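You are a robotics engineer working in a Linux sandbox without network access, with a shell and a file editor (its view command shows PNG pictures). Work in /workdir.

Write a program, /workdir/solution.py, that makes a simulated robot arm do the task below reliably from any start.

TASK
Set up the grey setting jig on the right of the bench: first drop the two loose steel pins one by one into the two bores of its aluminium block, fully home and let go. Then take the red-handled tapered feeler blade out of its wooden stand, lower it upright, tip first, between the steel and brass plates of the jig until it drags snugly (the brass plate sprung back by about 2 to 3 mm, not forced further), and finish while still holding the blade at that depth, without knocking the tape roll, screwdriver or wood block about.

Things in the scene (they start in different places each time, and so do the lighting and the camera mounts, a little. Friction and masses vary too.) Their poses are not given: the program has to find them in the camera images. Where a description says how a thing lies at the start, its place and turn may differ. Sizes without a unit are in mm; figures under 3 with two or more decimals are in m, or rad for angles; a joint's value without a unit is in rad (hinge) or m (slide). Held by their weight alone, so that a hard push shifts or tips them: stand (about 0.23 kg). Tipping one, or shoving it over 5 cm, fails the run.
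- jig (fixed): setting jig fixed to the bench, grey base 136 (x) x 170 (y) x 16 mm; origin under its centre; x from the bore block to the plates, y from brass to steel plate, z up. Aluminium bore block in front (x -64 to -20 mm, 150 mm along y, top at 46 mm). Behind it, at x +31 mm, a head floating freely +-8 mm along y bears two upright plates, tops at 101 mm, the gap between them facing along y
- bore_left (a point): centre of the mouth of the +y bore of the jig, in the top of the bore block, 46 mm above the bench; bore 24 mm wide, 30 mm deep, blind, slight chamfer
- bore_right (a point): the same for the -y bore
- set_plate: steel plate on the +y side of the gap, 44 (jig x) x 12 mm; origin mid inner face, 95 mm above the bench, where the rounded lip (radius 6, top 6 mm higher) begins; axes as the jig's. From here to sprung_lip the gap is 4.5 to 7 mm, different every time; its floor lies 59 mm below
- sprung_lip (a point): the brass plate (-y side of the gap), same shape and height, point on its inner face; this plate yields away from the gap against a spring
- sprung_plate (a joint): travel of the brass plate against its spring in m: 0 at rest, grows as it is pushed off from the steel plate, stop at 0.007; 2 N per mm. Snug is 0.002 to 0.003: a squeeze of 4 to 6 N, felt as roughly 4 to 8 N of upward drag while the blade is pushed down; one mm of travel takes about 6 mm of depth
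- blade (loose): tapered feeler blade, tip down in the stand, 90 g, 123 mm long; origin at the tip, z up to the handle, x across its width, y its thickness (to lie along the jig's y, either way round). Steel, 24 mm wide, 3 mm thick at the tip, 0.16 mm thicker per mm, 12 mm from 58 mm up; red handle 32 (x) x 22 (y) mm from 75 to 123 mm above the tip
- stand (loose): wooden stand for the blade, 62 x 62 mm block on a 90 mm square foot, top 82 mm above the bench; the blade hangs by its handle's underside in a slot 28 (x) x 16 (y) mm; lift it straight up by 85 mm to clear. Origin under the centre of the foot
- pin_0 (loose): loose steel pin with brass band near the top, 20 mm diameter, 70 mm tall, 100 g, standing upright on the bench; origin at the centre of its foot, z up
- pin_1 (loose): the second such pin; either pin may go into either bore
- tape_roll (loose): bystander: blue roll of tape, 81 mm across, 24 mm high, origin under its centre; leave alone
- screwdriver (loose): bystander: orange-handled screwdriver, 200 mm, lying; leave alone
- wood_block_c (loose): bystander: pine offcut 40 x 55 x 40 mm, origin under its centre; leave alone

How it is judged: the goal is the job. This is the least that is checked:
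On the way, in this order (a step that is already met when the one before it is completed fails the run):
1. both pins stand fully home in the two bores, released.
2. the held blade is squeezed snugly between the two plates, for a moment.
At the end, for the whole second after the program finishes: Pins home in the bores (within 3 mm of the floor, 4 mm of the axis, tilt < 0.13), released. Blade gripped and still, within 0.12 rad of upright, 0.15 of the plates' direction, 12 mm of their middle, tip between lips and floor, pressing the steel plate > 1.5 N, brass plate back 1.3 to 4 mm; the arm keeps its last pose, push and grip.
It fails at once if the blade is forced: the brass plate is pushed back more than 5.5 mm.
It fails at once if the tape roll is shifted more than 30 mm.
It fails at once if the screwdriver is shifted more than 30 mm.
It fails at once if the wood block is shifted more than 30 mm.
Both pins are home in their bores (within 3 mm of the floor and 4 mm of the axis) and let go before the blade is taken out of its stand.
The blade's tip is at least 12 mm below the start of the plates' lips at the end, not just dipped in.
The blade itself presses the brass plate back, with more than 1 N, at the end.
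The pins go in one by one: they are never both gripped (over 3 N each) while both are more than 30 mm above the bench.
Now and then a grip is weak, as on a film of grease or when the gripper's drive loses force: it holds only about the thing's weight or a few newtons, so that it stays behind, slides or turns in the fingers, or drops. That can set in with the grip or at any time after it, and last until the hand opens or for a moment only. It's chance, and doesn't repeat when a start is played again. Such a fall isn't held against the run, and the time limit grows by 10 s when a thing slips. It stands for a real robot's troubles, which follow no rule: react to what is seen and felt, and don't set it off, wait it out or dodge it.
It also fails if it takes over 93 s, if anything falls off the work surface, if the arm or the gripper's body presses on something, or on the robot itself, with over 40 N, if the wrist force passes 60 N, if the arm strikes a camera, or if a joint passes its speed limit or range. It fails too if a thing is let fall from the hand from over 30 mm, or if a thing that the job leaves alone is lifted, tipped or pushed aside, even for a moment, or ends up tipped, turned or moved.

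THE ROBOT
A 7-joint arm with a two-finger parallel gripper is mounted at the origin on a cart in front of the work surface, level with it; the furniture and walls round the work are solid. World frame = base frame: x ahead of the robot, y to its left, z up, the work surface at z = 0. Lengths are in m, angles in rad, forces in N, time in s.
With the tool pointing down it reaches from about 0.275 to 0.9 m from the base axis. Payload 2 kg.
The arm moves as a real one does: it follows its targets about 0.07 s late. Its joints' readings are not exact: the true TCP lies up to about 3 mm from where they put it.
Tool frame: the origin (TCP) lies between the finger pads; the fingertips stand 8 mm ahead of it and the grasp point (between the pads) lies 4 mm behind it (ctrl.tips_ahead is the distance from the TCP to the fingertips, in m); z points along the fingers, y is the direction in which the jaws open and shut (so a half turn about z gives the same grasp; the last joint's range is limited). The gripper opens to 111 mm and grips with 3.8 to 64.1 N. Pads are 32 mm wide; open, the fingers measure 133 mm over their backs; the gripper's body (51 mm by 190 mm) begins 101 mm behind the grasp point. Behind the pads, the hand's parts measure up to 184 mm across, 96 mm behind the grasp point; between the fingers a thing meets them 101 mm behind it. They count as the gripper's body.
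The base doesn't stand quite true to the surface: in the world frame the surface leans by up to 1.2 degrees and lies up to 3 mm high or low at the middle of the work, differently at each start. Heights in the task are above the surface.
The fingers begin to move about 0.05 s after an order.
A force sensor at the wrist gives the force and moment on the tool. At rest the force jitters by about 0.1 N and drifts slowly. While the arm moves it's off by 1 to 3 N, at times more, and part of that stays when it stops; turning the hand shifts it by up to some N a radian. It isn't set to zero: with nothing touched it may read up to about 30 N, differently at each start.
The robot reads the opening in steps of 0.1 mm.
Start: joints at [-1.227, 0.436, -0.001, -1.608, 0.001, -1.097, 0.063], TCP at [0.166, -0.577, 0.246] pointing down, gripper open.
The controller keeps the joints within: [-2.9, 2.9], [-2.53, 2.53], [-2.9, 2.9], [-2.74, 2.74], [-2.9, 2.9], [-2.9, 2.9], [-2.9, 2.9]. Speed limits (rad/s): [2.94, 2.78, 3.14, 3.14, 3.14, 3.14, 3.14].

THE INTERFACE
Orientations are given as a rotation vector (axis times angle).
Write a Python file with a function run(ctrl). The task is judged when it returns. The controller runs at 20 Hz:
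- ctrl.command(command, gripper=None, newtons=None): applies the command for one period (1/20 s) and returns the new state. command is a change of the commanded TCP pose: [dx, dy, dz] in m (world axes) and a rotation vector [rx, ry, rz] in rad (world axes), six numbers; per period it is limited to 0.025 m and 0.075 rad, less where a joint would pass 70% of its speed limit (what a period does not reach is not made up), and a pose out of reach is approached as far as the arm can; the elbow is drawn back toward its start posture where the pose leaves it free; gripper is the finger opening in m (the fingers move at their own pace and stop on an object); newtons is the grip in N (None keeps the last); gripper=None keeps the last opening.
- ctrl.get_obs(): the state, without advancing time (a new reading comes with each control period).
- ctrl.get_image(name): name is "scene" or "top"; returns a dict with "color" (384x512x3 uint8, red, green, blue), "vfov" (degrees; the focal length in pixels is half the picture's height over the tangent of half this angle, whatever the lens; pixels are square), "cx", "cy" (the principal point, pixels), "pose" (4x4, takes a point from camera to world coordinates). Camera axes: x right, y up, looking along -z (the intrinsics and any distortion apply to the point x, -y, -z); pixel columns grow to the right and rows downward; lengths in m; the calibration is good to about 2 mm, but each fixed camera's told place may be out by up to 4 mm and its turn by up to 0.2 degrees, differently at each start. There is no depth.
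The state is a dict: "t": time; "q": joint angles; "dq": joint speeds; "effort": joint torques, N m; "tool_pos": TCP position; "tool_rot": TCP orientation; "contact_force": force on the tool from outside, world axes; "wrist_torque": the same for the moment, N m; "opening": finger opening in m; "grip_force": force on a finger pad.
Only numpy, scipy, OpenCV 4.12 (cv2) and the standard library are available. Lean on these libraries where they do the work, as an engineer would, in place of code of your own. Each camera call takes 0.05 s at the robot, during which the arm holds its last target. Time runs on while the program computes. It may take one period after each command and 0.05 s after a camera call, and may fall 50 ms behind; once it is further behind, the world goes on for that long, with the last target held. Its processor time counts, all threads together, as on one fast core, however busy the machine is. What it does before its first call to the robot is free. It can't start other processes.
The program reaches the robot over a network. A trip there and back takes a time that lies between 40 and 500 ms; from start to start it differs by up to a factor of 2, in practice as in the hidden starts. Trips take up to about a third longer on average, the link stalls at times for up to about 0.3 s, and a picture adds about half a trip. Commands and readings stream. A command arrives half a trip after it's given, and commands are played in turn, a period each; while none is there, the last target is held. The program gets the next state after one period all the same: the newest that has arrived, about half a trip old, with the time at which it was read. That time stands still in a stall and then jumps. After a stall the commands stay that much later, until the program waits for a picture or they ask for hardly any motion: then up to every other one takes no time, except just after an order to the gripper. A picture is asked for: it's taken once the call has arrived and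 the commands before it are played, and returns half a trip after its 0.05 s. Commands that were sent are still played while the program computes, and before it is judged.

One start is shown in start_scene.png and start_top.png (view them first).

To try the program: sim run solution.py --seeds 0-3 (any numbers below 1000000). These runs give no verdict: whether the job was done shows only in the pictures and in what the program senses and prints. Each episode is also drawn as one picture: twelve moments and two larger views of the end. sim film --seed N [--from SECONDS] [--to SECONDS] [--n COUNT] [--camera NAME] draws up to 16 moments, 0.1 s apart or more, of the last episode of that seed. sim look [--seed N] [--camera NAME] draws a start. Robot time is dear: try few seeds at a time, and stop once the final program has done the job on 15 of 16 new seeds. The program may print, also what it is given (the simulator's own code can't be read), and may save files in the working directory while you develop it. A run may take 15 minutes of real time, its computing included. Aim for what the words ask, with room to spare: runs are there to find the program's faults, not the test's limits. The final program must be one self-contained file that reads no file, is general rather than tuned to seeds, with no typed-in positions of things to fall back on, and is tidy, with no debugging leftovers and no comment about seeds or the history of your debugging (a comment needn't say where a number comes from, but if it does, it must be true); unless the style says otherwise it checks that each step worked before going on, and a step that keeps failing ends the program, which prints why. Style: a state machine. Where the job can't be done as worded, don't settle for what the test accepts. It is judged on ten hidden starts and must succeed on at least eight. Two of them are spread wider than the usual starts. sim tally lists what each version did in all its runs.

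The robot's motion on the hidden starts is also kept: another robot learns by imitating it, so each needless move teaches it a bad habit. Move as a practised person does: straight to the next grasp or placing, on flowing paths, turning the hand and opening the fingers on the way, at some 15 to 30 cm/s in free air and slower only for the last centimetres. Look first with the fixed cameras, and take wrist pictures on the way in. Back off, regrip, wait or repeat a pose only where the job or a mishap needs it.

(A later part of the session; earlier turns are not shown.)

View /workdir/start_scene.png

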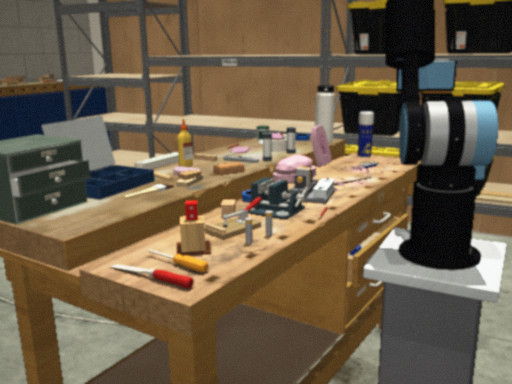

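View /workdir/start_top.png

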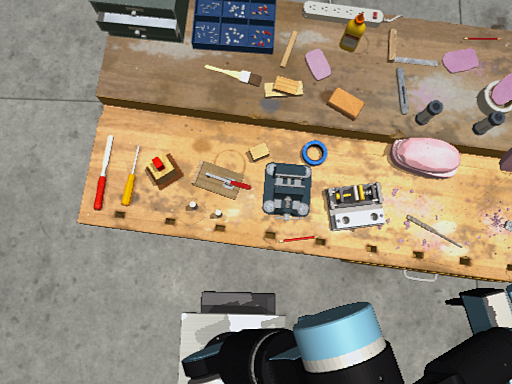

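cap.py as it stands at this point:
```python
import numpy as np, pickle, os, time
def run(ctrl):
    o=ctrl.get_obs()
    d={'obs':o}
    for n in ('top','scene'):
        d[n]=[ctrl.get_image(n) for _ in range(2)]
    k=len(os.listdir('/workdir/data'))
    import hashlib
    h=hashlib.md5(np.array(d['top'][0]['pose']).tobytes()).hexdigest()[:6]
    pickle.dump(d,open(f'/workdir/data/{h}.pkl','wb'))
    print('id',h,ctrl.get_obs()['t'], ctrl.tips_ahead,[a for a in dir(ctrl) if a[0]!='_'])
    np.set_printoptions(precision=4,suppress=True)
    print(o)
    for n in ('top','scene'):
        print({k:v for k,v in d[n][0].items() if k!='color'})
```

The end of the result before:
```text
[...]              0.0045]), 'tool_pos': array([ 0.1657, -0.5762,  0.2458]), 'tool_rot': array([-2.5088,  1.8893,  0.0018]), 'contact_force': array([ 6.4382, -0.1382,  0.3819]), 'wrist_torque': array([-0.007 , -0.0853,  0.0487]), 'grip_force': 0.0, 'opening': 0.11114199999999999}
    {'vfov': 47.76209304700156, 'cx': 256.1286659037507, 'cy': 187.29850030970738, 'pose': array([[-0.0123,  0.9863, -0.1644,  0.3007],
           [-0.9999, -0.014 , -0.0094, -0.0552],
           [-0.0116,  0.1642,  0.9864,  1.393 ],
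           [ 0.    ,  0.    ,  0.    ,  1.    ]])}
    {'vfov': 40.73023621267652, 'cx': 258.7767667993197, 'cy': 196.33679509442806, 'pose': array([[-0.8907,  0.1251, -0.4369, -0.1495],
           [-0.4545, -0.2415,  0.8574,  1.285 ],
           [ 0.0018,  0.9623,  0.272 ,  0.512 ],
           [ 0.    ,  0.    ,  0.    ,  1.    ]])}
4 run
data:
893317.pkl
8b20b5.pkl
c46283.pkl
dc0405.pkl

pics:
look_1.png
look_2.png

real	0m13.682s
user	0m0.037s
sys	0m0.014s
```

```bash
cd /workdir; mv data/8b20b5.pkl data/s0.pkl; mv data/893317.pkl data/s1.pkl; mv data/dc0405.pkl data/s2.pkl; mv data/c46283.pkl data/s3.pkl
sed -i '/print(o)/,$d' cap.py
cat > grab.sh <<'E'
sim run cap.py --seeds $1 | awk '/^seed/{s=$2; sub(":","",s)} /^ *id /{print s,$2,$3; system("mv data/"$2".pkl data/s"s".pkl")}'
E
sh grab.sh 4-19
cat > mont.py <<'E'
import pickle,cv2,numpy as np,sys
ims=[]
for s in range(int(sys.argv[1]),int(sys.argv[2])):
    d=pickle.load(open(f'data/s{s}.pkl','rb'))
    a=d['top'][0]['color'][90:290,60:460,::-1].copy()
    a=cv2.resize(a,None,fx=2,fy=2,interpolation=cv2.INTER_CUBIC)
    cv2.putText(a,str(s),(5,25),0,1,(0,0,255),2);ims.append(a)
cv2.imwrite('z1.png',np.vstack([np.hstack(ims[i:i+2]) for i in range(0,len(ims),2)]))
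E
python3 mont.py 0 10; cp z1.png z2.png; python3 mont.py 10 20
```

View /workdir/z2.png

View /workdir/z1.png

```text
4 540ee1 0.525
5 54aa93 0.4417
6 e81441 0.4333
7 99d4c1 0.5333
8 aa40a6 0.5083
9 4e8cfb 0.4333
10 03edca 0.45
11 4a7e51 0.4333
12 022950 0.4917
13 2ac191 0.4333
14 6030a5 0.55
15 be13b4 0.5333
16 f5ebf5 0.575
17 c4271b 0.425
18 54cf2c 0.5333
19 2d7926 0.45
```

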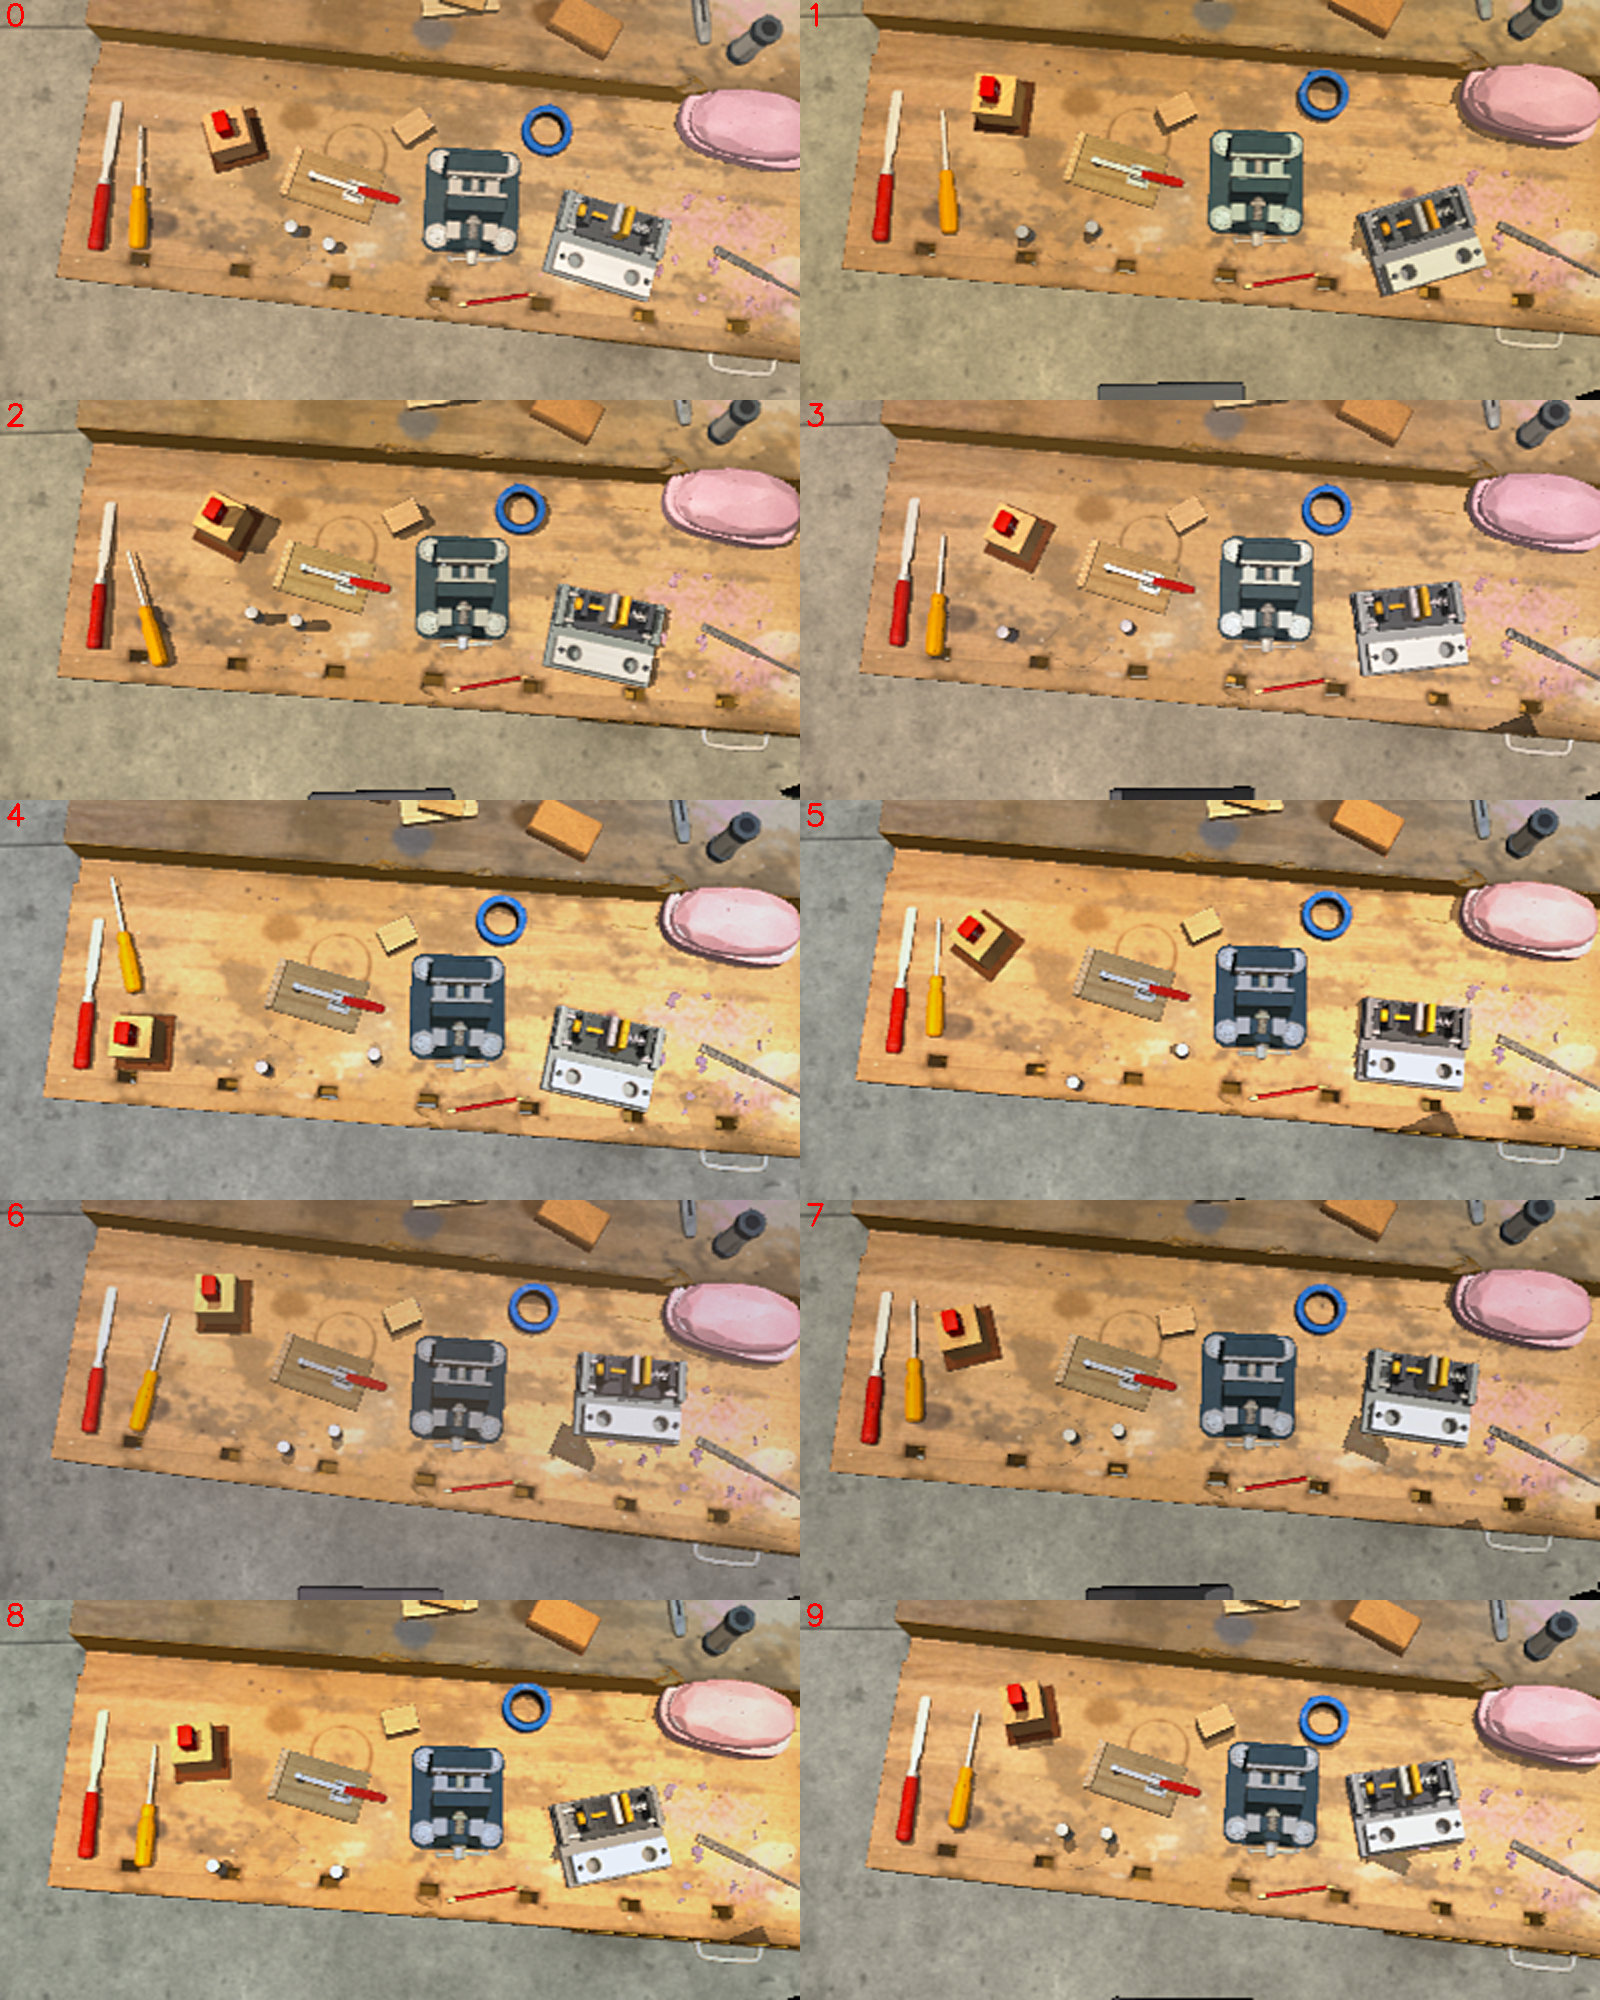

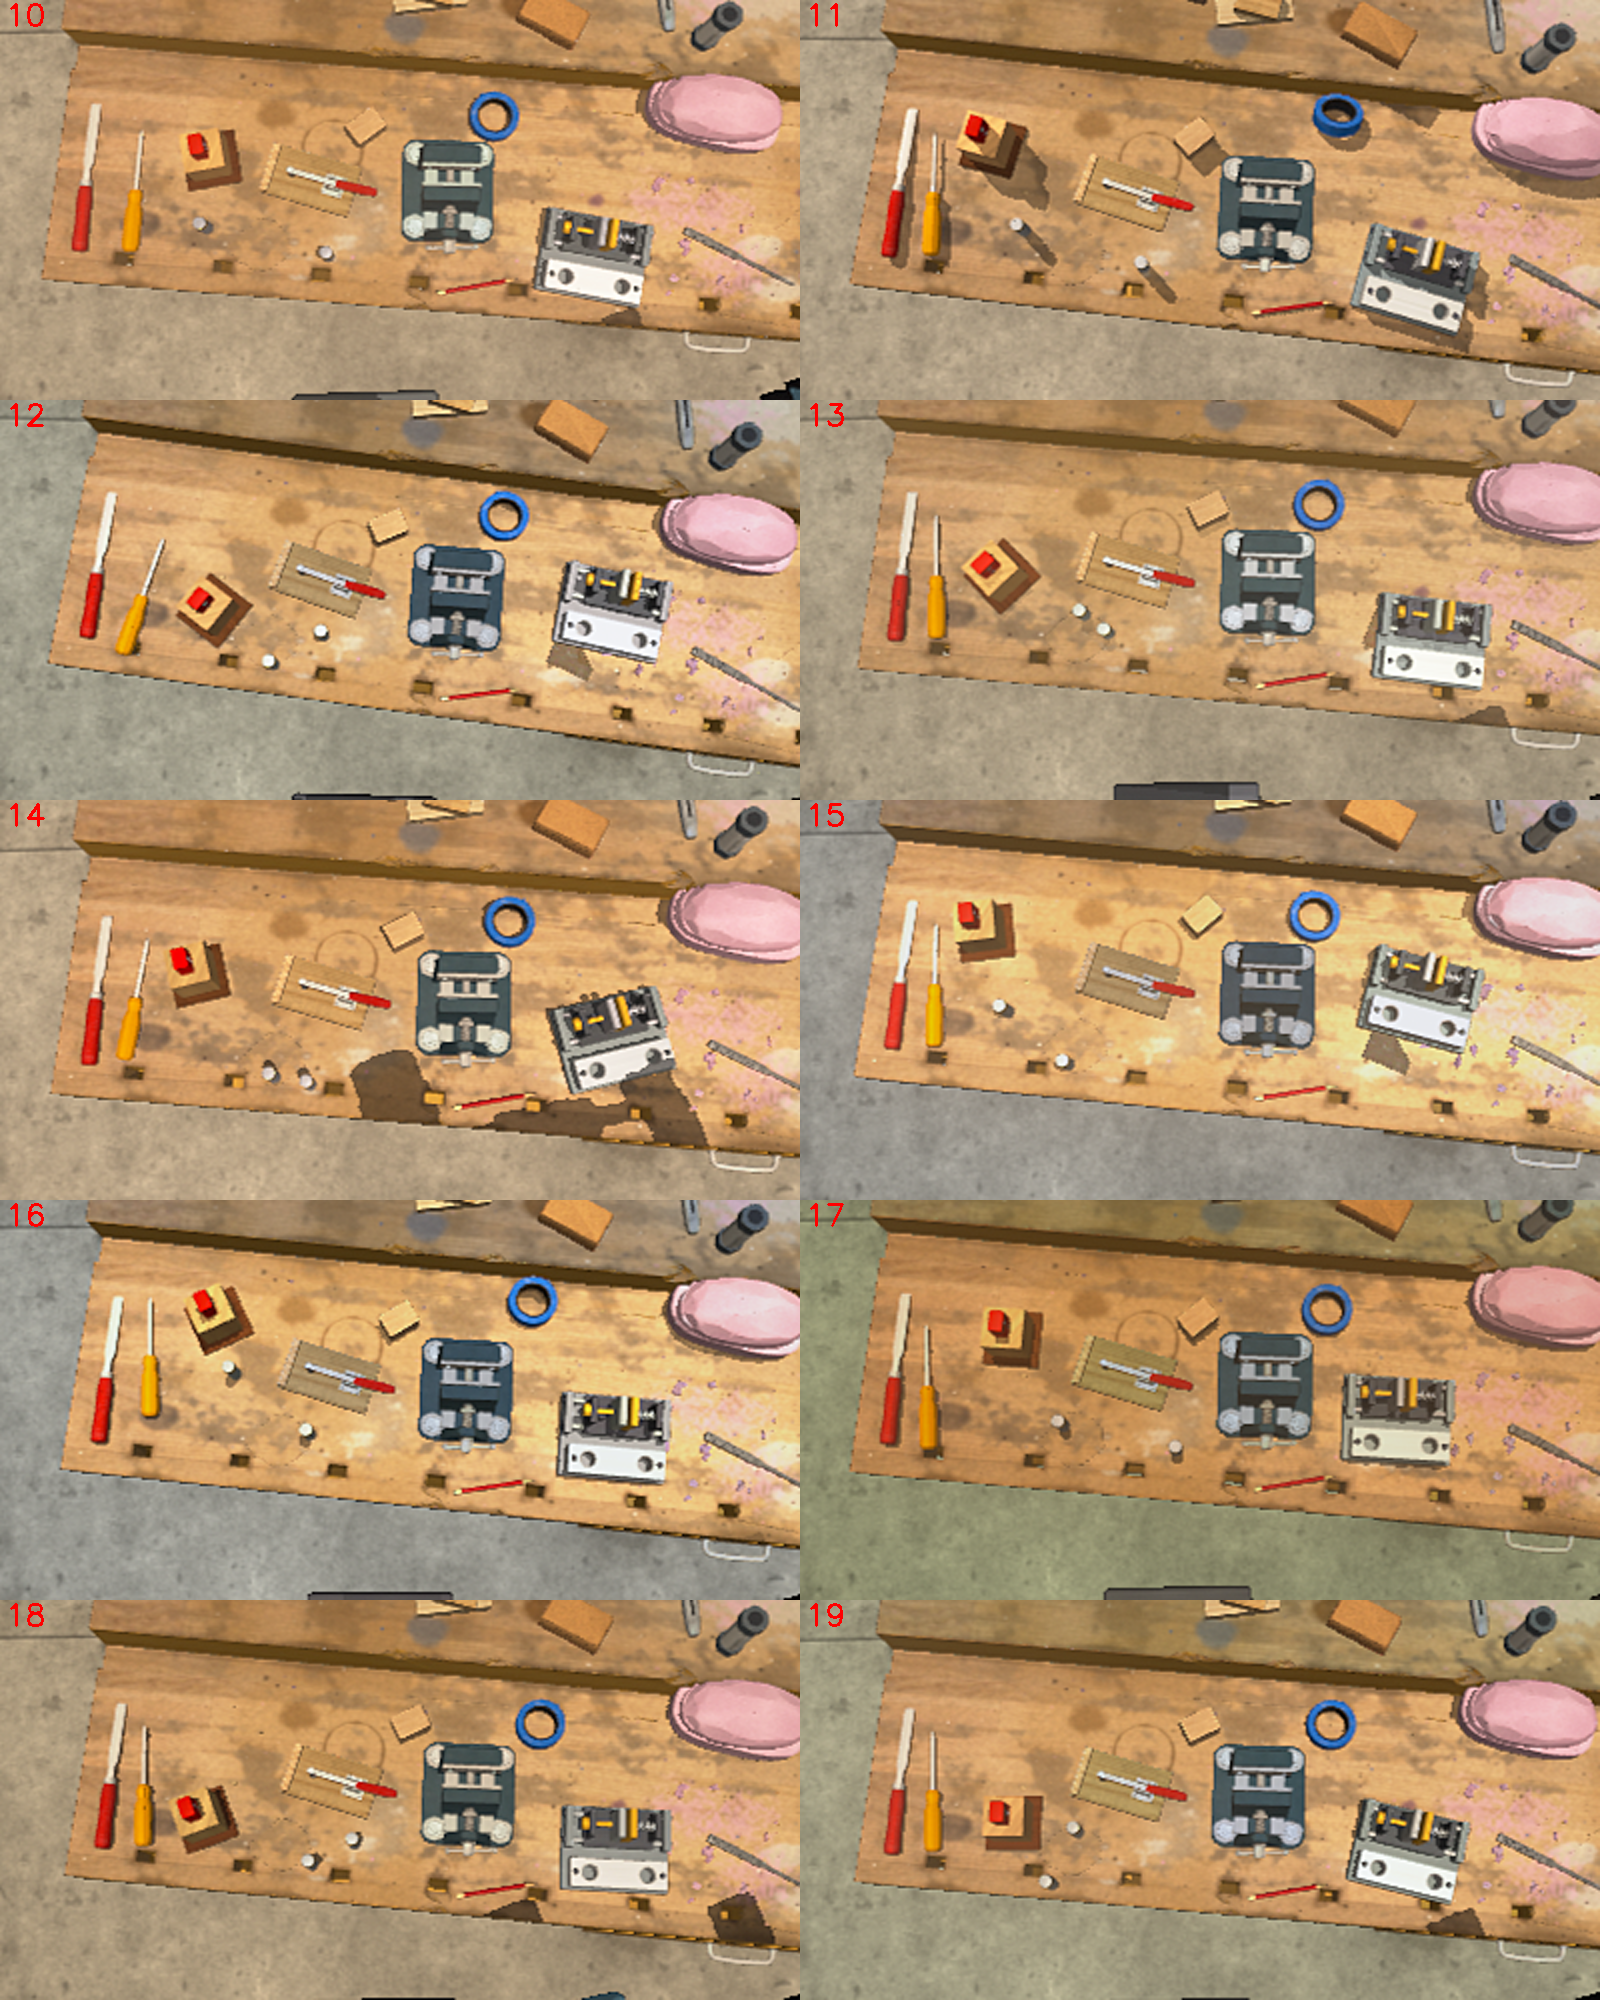

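```bash
cd /workdir; cat > lib.py <<'E'
import pickle,cv2,numpy as np
np.set_printoptions(precision=4,suppress=True,linewidth=160)
def load(s): return pickle.load(open(f'/workdir/data/s{s}.pkl','rb'))
def proj(im,P):
    T=np.array(im['pose']);f=192/np.tan(np.radians(im['vfov'])/2)
    c=(np.asarray(P,float)-T[:3,3])@T[:3,:3]
    return np.stack([im['cx']+f*c[...,0]/-c[...,2],im['cy']-f*c[...,1]/-c[...,2]],-1)
def back(im,uv,z):
    T=np.array(im['pose']);f=192/np.tan(np.radians(im['vfov'])/2)
    uv=np.asarray(uv,float)
    d=np.stack([(uv[...,0]-im['cx'])/f,-(uv[...,1]-im['cy'])/f,-np.ones(uv.shape[:-1])],-1)@T[:3,:3].T
    return T[:3,3]+d*((z-T[2,3])/d[...,2])[...,None]
def crop(im,P,w,h,k,interp=cv2.INTER_NEAREST):
    u,v=proj(im,P).round().astype(int)
    a=cv2.copyMakeBorder(im['color'],100,100,100,100,0)[v-h+100:v+h+100,u-w+100:u+w+100,::-1]
    return cv2.resize(a,None,fx=k,fy=k,interpolation=interp)
def grid(ims,n,f='z1.png'):
    ims=list(ims)
    while len(ims)%n: ims.append(ims[0]*0)
    cv2.imwrite('/workdir/'+f,np.vstack([np.hstack(ims[i:i+n]) for i in range(0,len(ims),n)]))
E
python3 -c "
from lib import *
grid([crop(load(s)['top'][0],[.485,-.36,.04],45,40,7) for s in (0,1,5,14,15,17)],3)
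grid([crop(load(s)['scene'][0],[.52,0.05,.06],95,50,5,cv2.INTER_CUBIC) for s in (0,1,4,13,14,17)],2,'z2.png')
d=load(0)
for n in ('top','scene'):
  print(n,(d[n][0]['color'].astype(float)-d[n][1]['color']).std()/1.414, d[n][0].keys())
"
```

View /workdir/z1.png

View /workdir/z2.png

```text
top 0.5728950374235501 dict_keys(['color', 'vfov', 'cx', 'cy', 'pose'])
scene 2.577867098760131 dict_keys(['color', 'vfov', 'cx', 'cy', 'pose'])
```

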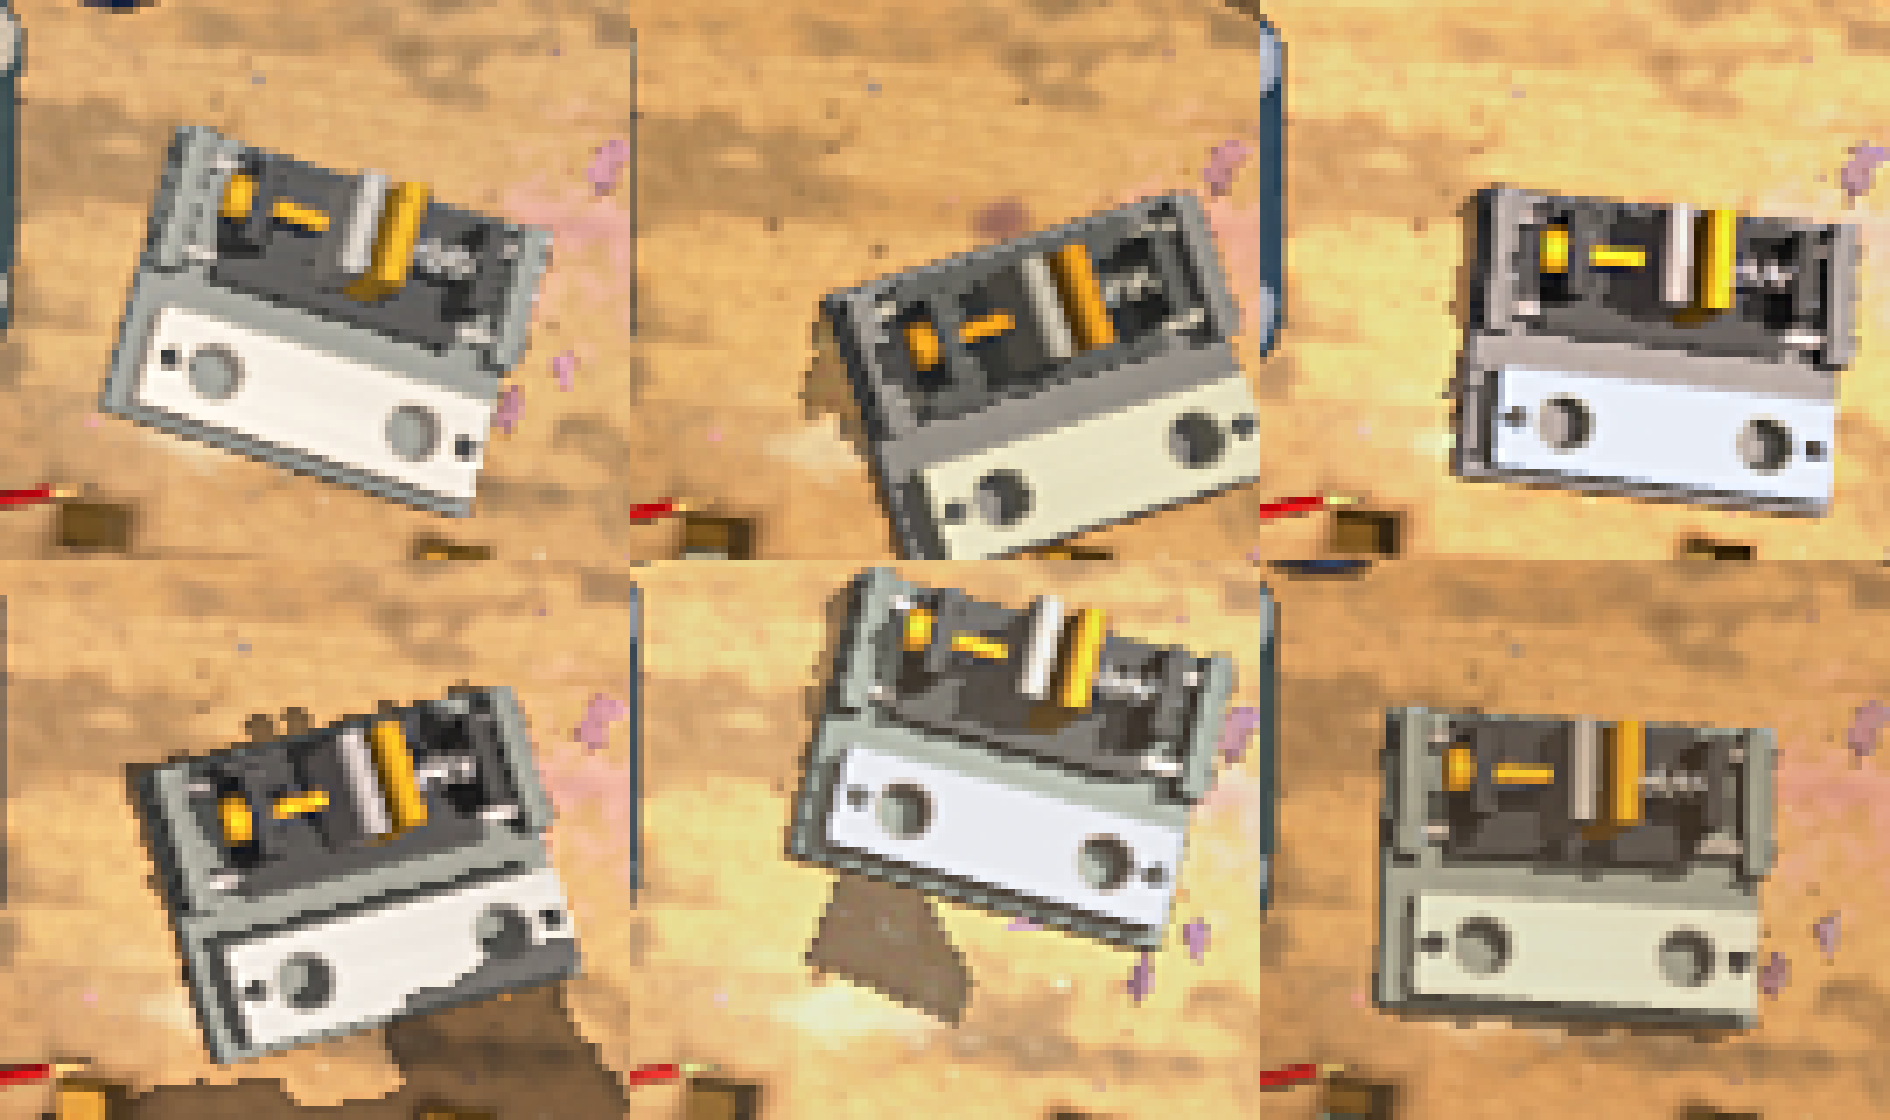

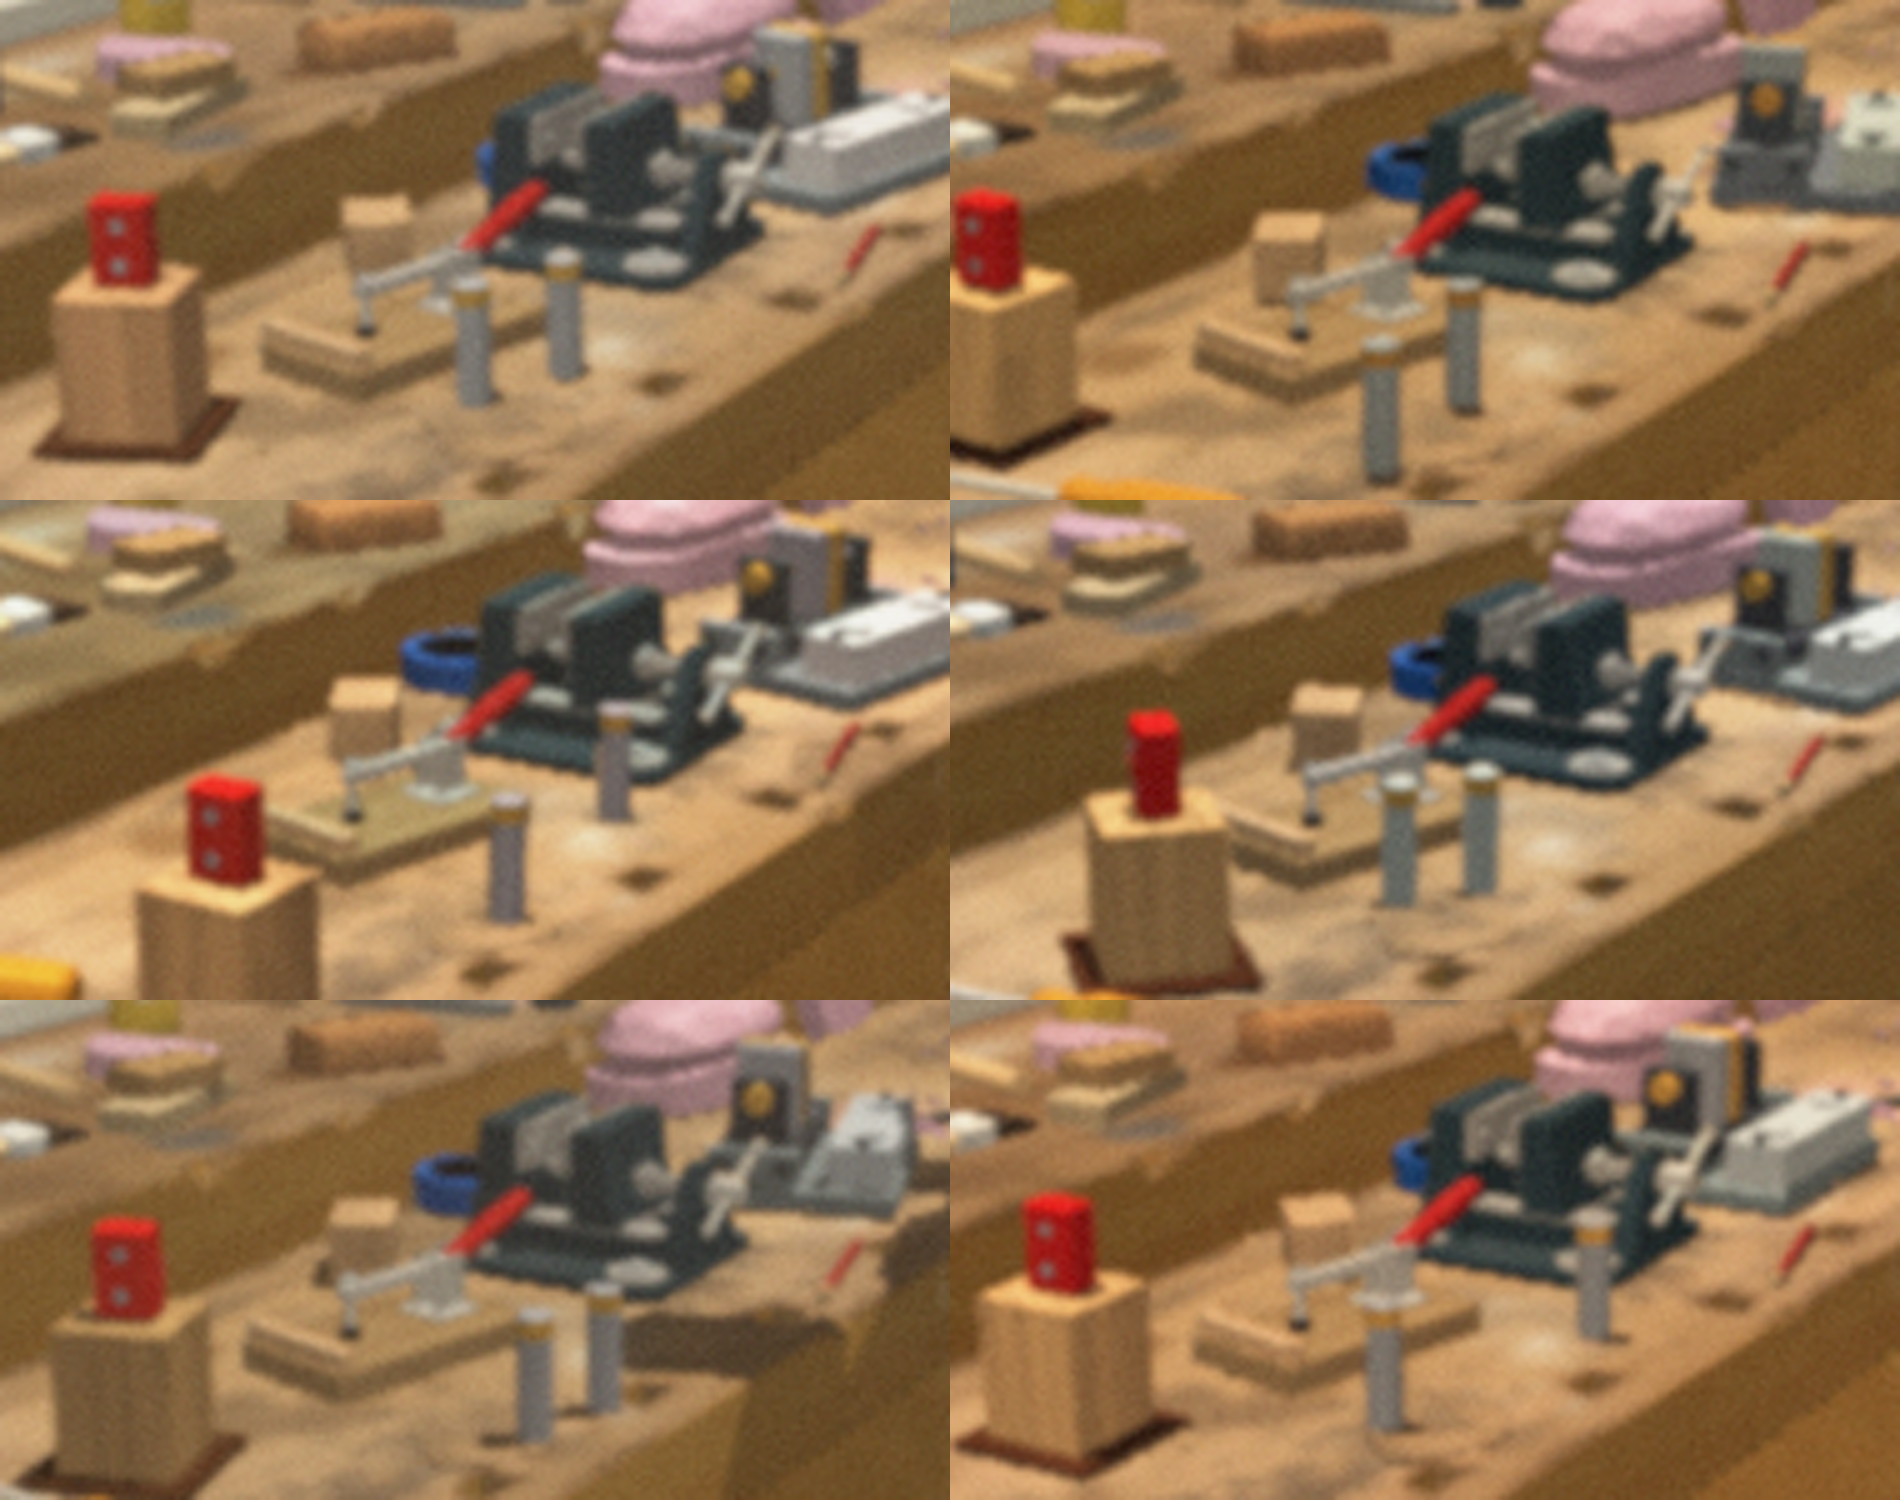

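```bash
cd /workdir; python3 -c "
from lib import *
grid([crop(load(s)['top'][0],[.54,.19,.06],62,52,6) for s in (0,1,5,14,16,17)],2)
im=load(0)['top'][0]
for uv,z in (((60+291/2-.25,90+227/2-.25),.07),((60+329/2-.25,90+244/2-.25),.07),((60+576/2-.25,90+260/2-.25),.046),((60+632/2-.25,90+277/2-.25),.046)): print(back(im,uv,z))
"
```

View /workdir/z1.png

```text
[0.492  0.1235 0.07  ]
[0.4661 0.065  0.07  ]
[ 0.4451 -0.3143  0.046 ]
[ 0.4193 -0.3993  0.046 ]
```

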